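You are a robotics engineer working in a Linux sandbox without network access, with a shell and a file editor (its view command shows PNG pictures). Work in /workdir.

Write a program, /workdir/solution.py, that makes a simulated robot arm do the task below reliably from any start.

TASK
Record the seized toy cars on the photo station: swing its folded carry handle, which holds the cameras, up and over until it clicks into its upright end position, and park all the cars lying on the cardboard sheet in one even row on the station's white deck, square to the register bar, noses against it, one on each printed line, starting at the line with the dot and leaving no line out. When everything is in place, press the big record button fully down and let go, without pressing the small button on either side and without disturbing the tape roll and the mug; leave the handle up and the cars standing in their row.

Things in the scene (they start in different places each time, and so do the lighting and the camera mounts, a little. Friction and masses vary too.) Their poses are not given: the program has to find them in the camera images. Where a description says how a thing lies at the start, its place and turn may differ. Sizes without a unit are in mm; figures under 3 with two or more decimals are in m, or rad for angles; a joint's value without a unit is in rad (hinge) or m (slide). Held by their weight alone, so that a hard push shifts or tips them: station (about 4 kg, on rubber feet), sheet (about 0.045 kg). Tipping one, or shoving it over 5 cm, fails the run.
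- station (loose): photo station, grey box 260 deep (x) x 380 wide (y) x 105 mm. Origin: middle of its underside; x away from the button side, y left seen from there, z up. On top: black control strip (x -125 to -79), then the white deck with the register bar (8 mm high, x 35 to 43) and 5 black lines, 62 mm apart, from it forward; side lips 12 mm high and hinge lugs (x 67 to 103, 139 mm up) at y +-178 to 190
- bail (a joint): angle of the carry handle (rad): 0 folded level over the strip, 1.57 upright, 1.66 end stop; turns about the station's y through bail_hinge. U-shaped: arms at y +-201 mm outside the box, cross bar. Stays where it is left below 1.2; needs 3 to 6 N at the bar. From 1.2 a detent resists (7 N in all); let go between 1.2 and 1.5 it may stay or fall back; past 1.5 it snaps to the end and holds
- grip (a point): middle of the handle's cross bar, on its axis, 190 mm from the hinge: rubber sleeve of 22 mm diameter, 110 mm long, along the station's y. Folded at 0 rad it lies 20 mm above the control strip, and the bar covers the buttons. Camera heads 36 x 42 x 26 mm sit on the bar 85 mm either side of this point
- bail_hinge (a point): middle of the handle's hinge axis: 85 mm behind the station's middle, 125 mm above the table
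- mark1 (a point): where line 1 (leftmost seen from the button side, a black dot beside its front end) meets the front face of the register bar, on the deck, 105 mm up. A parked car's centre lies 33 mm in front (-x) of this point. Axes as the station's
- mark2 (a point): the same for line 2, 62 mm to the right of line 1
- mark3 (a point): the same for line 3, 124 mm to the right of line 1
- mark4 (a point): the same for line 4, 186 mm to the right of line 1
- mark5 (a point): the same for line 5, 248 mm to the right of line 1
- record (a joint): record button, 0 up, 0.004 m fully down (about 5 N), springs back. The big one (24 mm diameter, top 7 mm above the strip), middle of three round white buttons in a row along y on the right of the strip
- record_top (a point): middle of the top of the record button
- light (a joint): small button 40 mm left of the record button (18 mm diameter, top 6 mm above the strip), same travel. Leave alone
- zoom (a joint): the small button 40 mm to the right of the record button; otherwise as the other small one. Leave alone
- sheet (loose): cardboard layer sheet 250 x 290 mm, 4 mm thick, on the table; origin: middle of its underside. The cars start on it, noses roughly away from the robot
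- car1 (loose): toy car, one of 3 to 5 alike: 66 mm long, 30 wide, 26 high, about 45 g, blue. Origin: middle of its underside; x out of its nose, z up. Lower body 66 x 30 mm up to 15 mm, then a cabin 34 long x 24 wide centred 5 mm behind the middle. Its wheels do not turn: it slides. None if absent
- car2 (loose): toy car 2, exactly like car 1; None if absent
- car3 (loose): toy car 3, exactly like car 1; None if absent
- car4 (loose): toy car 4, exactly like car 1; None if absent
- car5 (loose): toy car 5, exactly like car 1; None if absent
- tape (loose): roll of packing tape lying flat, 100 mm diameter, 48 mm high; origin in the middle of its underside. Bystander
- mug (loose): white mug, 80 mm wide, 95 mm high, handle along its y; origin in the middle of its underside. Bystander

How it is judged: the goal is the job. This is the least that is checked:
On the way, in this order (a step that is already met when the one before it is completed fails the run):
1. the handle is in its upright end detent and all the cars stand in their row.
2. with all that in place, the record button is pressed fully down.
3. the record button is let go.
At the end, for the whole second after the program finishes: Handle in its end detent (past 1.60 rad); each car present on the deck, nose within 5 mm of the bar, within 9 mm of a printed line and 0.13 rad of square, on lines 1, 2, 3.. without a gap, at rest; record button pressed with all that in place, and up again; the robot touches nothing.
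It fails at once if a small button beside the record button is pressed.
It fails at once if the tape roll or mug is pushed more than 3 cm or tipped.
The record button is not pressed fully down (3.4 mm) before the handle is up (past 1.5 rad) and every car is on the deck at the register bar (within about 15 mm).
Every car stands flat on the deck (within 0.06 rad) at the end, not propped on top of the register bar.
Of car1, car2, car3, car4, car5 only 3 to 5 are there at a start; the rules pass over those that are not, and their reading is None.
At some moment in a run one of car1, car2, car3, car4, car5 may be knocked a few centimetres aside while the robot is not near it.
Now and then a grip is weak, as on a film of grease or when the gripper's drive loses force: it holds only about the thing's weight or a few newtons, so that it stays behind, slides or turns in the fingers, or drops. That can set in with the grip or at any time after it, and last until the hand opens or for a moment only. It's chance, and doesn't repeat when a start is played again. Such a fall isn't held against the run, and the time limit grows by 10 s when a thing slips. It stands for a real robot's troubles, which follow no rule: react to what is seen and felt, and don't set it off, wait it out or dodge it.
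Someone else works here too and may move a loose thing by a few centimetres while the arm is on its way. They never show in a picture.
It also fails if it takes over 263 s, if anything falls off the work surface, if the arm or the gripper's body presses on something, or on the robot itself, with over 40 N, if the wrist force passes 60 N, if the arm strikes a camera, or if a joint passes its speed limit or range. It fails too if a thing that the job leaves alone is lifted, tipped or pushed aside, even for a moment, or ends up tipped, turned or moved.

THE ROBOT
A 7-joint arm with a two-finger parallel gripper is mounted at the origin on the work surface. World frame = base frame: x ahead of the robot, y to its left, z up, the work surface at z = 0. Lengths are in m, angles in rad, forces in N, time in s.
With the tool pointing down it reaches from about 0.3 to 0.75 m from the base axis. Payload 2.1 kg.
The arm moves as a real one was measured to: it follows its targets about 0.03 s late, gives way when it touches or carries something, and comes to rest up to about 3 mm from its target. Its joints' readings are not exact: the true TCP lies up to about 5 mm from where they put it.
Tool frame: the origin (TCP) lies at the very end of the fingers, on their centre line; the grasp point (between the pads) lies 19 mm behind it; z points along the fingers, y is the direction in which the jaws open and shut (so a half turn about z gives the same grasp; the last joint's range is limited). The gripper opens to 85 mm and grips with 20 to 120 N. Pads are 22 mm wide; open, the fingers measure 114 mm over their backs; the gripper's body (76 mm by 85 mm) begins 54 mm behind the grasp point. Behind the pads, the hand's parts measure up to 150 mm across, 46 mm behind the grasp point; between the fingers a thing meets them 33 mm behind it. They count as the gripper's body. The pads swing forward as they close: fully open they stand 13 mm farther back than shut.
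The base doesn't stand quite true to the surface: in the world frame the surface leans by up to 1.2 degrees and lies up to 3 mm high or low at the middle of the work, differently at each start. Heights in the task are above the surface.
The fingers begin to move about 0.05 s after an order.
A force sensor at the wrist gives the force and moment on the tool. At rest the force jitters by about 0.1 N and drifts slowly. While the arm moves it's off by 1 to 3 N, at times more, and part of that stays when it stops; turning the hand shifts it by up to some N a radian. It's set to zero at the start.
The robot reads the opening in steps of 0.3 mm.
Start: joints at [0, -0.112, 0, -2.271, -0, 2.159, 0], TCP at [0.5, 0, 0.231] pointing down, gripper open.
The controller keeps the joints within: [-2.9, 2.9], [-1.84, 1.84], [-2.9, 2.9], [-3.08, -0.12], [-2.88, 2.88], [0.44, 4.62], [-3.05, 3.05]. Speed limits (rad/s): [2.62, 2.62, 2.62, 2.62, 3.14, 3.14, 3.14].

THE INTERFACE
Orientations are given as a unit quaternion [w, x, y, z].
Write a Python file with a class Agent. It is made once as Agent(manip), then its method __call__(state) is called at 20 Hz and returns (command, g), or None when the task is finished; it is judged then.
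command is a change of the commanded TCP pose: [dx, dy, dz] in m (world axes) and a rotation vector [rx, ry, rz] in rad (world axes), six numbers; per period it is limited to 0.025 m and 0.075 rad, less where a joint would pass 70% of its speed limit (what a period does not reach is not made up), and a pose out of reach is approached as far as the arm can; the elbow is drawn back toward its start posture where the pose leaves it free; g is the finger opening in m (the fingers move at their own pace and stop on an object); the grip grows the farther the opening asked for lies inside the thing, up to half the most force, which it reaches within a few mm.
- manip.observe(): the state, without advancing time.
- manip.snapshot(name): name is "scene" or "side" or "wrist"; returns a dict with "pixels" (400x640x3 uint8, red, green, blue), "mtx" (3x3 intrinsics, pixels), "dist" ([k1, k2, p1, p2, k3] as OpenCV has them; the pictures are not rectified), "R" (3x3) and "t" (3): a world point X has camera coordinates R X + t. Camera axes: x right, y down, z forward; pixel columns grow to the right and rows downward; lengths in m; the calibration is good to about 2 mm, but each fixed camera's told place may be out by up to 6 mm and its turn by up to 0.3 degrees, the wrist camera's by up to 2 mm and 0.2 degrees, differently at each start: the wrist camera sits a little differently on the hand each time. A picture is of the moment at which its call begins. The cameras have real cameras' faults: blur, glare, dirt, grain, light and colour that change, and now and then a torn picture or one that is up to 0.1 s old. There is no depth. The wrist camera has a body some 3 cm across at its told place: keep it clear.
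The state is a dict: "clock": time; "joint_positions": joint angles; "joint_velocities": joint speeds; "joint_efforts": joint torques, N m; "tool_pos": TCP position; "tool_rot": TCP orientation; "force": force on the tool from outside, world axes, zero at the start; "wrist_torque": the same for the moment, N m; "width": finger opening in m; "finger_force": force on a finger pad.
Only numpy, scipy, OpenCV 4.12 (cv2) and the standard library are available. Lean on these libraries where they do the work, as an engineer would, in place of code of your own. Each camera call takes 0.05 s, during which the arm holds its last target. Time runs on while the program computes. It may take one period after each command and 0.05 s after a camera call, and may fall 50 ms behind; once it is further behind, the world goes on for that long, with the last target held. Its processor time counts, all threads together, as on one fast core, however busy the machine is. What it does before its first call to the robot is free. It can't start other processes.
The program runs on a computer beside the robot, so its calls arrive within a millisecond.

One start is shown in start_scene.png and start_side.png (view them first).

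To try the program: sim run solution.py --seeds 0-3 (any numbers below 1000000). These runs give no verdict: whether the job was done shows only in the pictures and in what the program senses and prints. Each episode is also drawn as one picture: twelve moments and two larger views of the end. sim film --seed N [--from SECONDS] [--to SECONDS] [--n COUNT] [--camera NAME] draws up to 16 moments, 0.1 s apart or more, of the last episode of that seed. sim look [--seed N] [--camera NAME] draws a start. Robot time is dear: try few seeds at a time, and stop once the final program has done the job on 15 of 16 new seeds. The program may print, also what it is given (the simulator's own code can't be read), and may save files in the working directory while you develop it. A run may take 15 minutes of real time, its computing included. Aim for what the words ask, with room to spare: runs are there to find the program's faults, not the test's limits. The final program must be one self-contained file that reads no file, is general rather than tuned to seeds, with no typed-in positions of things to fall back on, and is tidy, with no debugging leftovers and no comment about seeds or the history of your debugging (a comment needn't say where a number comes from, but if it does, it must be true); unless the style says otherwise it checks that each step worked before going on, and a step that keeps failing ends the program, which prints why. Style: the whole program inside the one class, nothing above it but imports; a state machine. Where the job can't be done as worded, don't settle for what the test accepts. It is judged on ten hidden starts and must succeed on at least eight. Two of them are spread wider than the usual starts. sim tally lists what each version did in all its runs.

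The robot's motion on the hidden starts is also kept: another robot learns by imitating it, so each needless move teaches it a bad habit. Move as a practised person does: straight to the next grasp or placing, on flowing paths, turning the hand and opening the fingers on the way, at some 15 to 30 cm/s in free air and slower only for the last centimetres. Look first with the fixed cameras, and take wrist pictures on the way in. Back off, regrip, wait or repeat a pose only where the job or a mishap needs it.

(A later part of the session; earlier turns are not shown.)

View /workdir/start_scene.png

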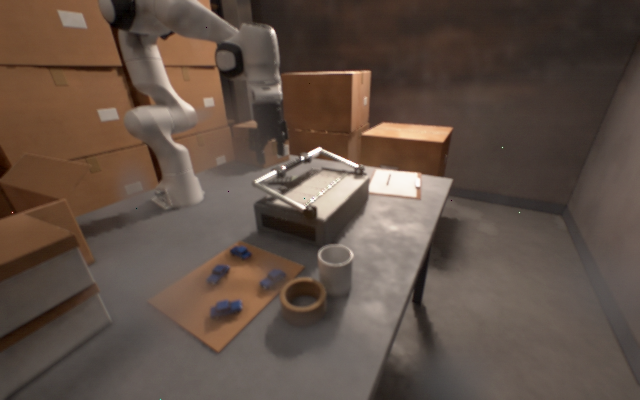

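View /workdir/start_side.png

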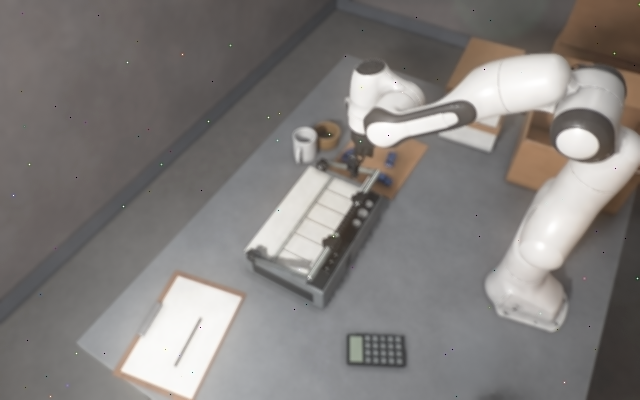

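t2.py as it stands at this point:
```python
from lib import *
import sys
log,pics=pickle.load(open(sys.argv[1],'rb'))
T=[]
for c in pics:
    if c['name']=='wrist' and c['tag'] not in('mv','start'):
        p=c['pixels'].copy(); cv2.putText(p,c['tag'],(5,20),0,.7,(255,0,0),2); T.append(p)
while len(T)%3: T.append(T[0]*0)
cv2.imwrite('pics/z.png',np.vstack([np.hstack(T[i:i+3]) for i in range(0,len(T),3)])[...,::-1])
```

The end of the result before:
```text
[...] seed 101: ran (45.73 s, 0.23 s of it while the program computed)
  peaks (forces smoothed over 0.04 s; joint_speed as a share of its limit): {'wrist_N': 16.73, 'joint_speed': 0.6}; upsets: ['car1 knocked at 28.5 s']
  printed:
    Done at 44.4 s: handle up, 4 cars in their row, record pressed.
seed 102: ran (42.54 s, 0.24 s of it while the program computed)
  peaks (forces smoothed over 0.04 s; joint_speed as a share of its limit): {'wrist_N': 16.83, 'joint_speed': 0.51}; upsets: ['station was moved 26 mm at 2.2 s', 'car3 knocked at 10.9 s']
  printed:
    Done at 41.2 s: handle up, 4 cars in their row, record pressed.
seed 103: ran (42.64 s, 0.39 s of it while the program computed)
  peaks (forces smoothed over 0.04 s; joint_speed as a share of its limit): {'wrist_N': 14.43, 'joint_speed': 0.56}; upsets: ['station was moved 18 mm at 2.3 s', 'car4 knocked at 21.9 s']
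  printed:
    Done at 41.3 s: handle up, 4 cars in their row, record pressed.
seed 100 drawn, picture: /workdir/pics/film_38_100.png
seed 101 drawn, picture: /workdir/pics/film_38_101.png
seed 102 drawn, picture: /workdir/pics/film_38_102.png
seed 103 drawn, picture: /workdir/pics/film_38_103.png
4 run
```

```bash
cd /workdir && cat > ends.py <<'E'
import cv2,glob,sys,numpy as np,re
T=[]
for s in sys.argv[1:]:
    f=max(glob.glob(f'pics/film_*_{s}.png'),key=lambda f:int(f.split('_')[1])); im=cv2.imread(f)
    side=cv2.resize(im[790:1110,690:1090],None,fx=2,fy=2,interpolation=cv2.INTER_CUBIC)
    col=np.vstack([im[0:225,0:300],im[450:675,900:1200],cv2.resize(im[675:,:600],(300,190))])
    t=np.hstack([col,side]); cv2.putText(t,s,(310,30),0,1,(0,0,255),2); T.append(t)
while len(T)%2: T.append(T[0]*0)
cv2.imwrite('pics/z.png',np.vstack([np.hstack(T[i:i+2]) for i in range(0,len(T),2)]))
E
python3 ends.py 100 101 102 103
```

View /workdir/pics/z.png

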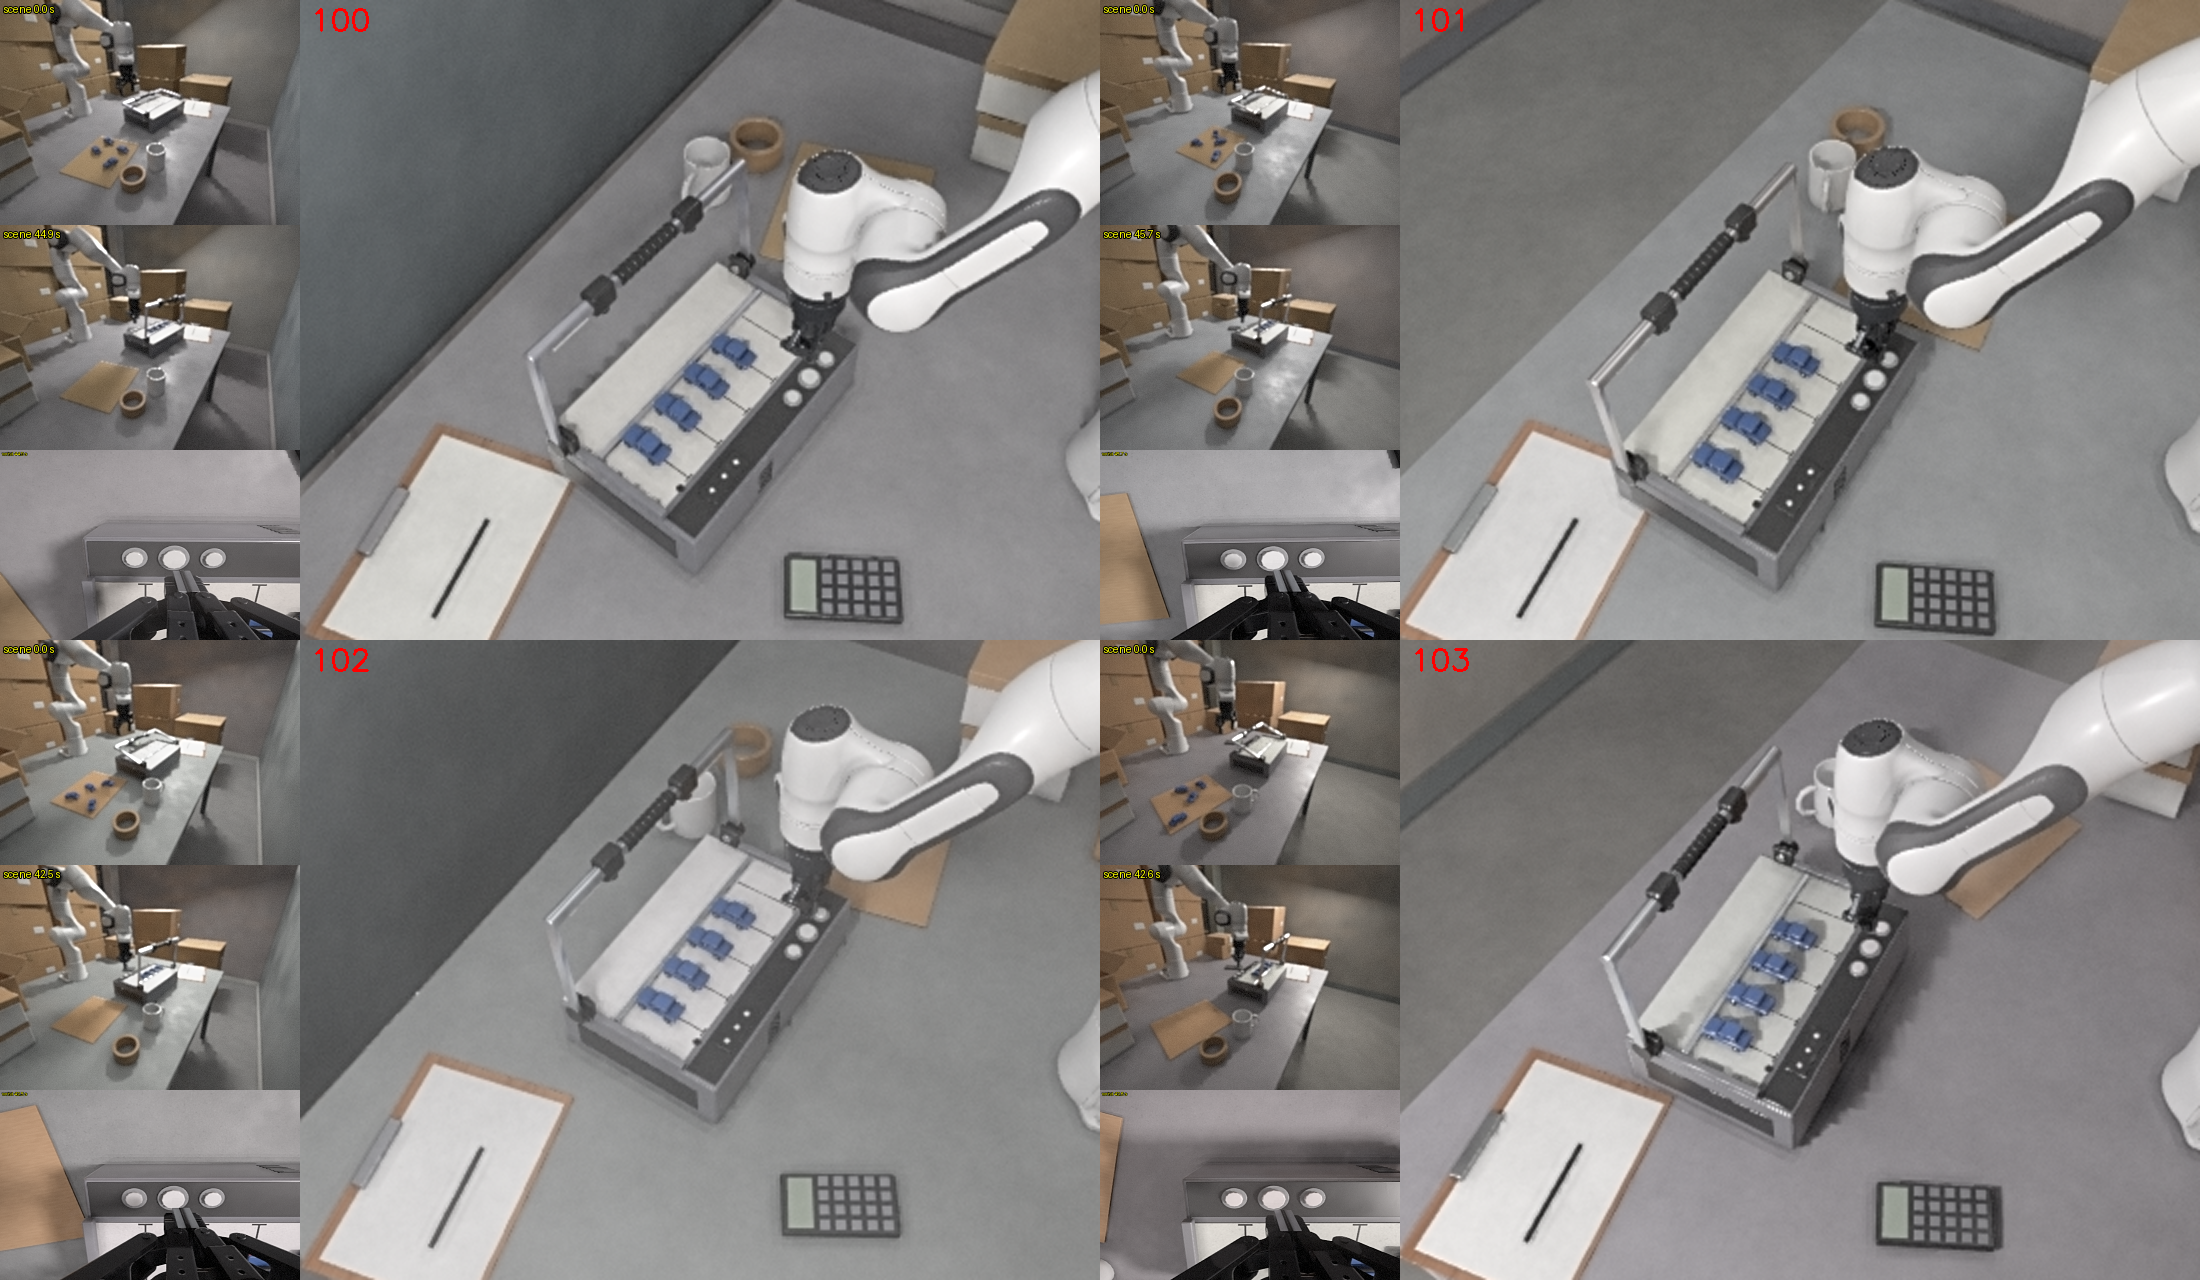

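```bash
cd /workdir && sim run solution.py --seeds 104-107 | grep -v drawn; python3 ends.py 104 105 106 107
```

View /workdir/pics/z.png

```text
seed 104: ran (43.6 s, 0.7 s of it while the program computed)
  peaks (forces smoothed over 0.04 s; joint_speed as a share of its limit): {'wrist_N': 18.1, 'joint_speed': 0.65}; upsets: ['car1 knocked at 32.8 s']
  printed:
    Done at 42.2 s: handle up, 4 cars in their row, record pressed.
seed 105: ran (48.07 s, 0.62 s of it while the program computed)
  peaks (forces smoothed over 0.04 s; joint_speed as a share of its limit): {'wrist_N': 21.74, 'joint_speed': 0.61}; upsets: ['station was moved 29 mm at 2.5 s', 'car2 knocked at 30.9 s']
  printed:
    37.9 s: the row is not in order; trying again.
    Done at 46.7 s: handle up, 4 cars in their row, record pressed.
seed 106: ran (45.58 s, 0.42 s of it while the program computed)
  peaks (forces smoothed over 0.04 s; joint_speed as a share of its limit): {'wrist_N': 17.59, 'joint_speed': 0.53}; upsets: ['car2 knocked at 42.2 s']
  printed:
    Done at 44.2 s: handle up, 4 cars in their row, record pressed.
seed 107: ran (51.71 s, 0.46 s of it while the program computed)
  peaks (forces smoothed over 0.04 s; joint_speed as a share of its limit): {'wrist_N': 17.06, 'joint_speed': 0.6}; upsets: ['car2 knocked at 48.0 s']
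  printed:
    Done at 50.4 s: handle up, 5 cars in their row, record pressed.
4 run
```

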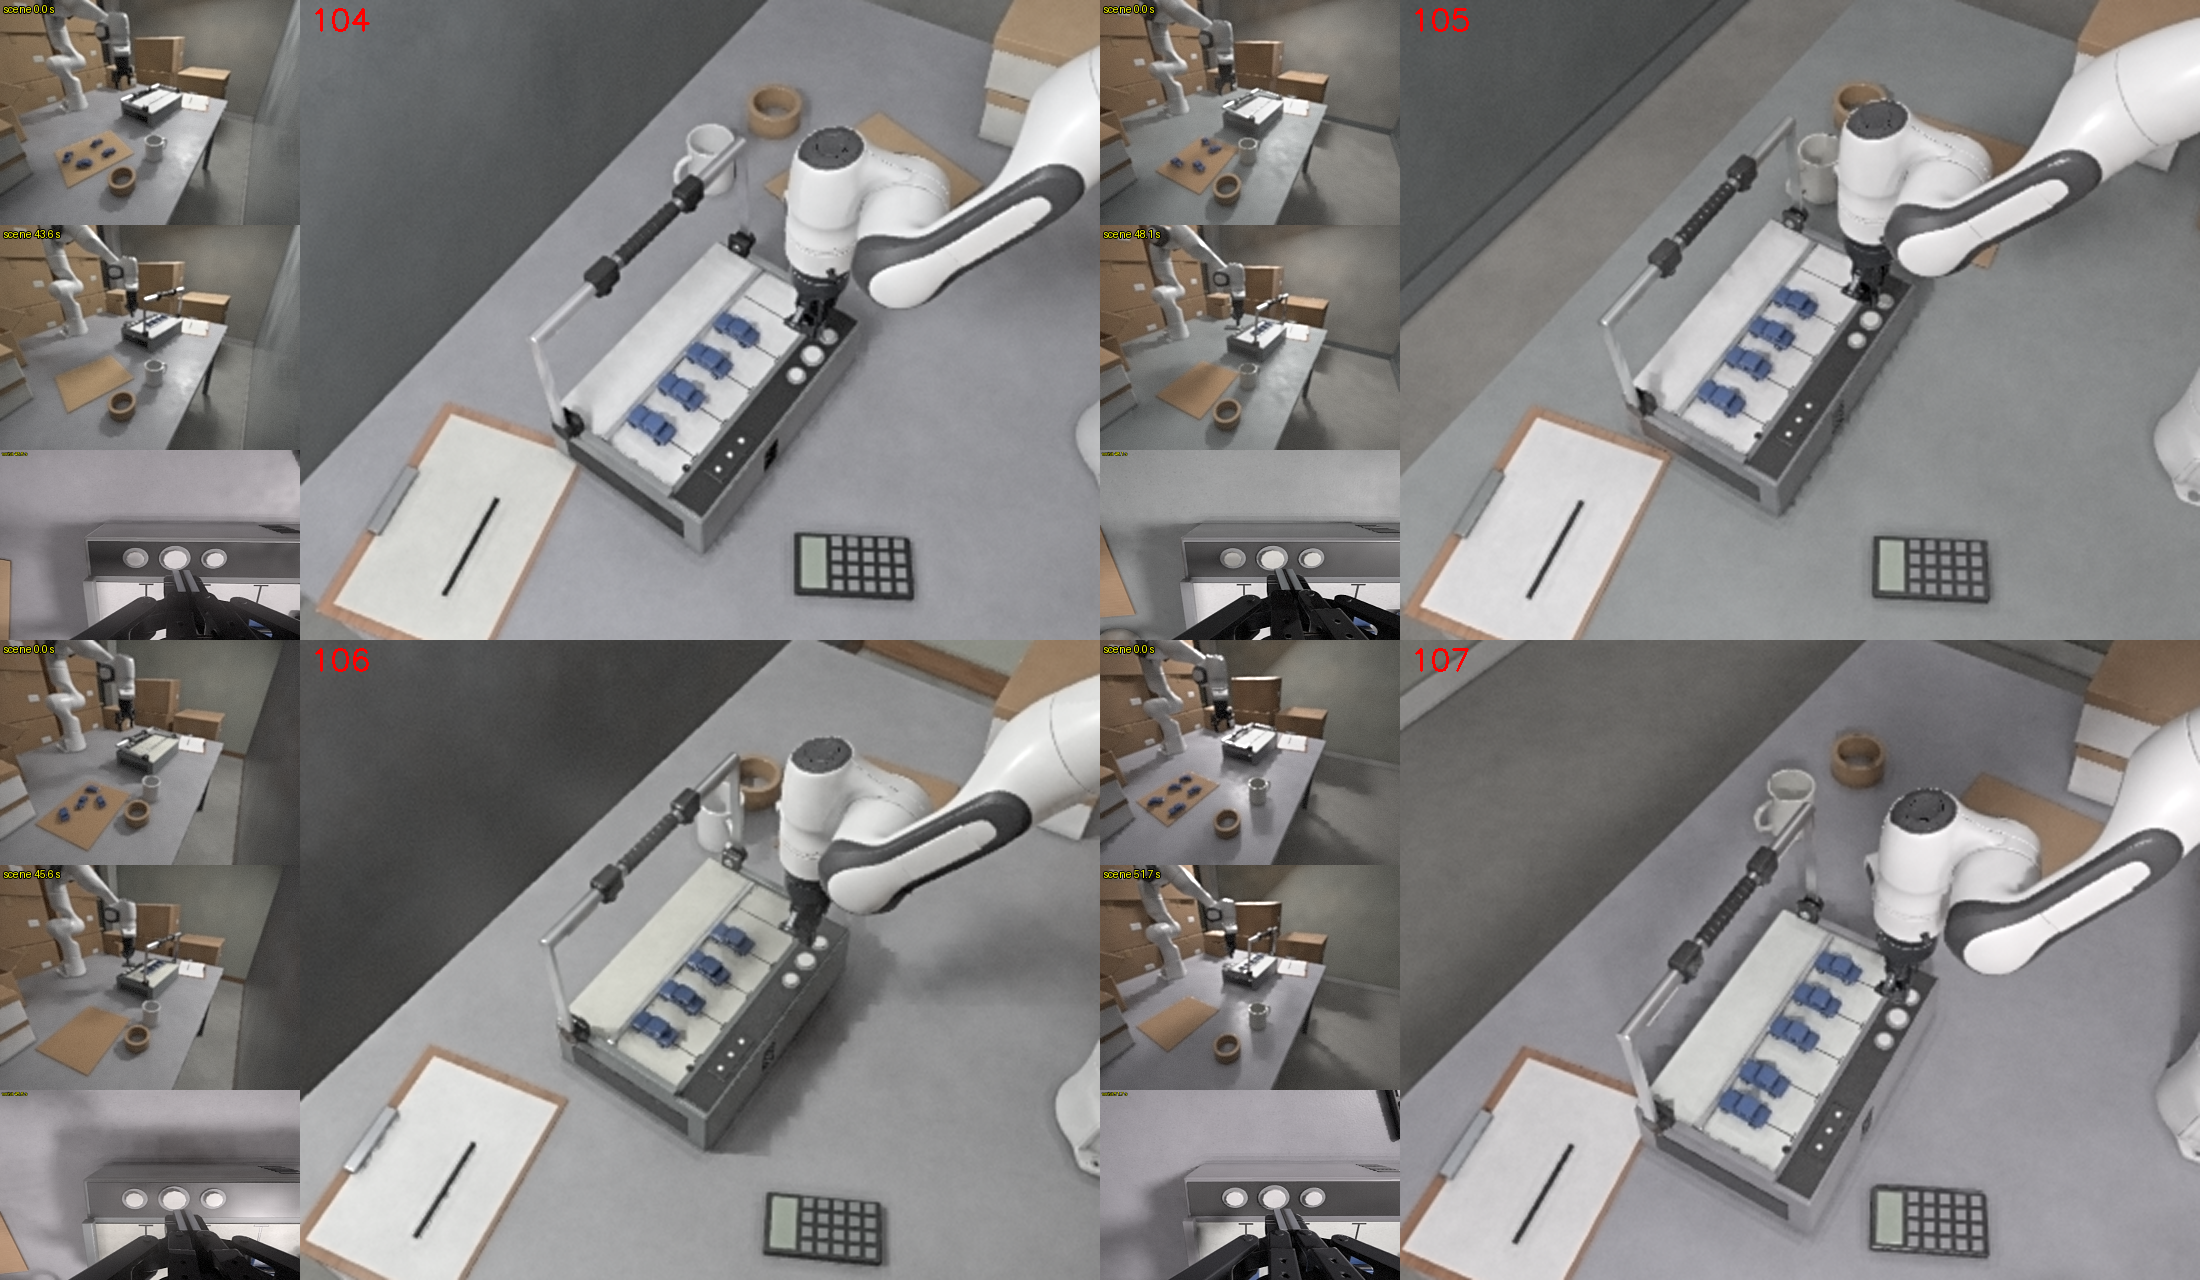

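```bash
cd /workdir && sim film --seed 107 --from 46.6 --to 50.4 --n 12 --camera wrist; sim film --seed 106 --from 40.6 --to 44.2 --n 12 --camera wrist; python3 - <<'E'
import cv2,glob,numpy as np
T=[]
for s,(x,y) in ((106,(790,900)),(107,(775,915))):
    im=cv2.imread(sorted(glob.glob(f'pics/film_4*_{s}.png'))[0]); T.append(cv2.resize(im[y:y+150,x+30:x+180],None,fx=6,fy=6,interpolation=cv2.INTER_CUBIC))
cv2.imwrite('pics/z.png',np.hstack(T))
E
```

View /workdir/pics/z.png

```text
picture: /workdir/pics/part_1_107.png
picture: /workdir/pics/part_2_106.png
```

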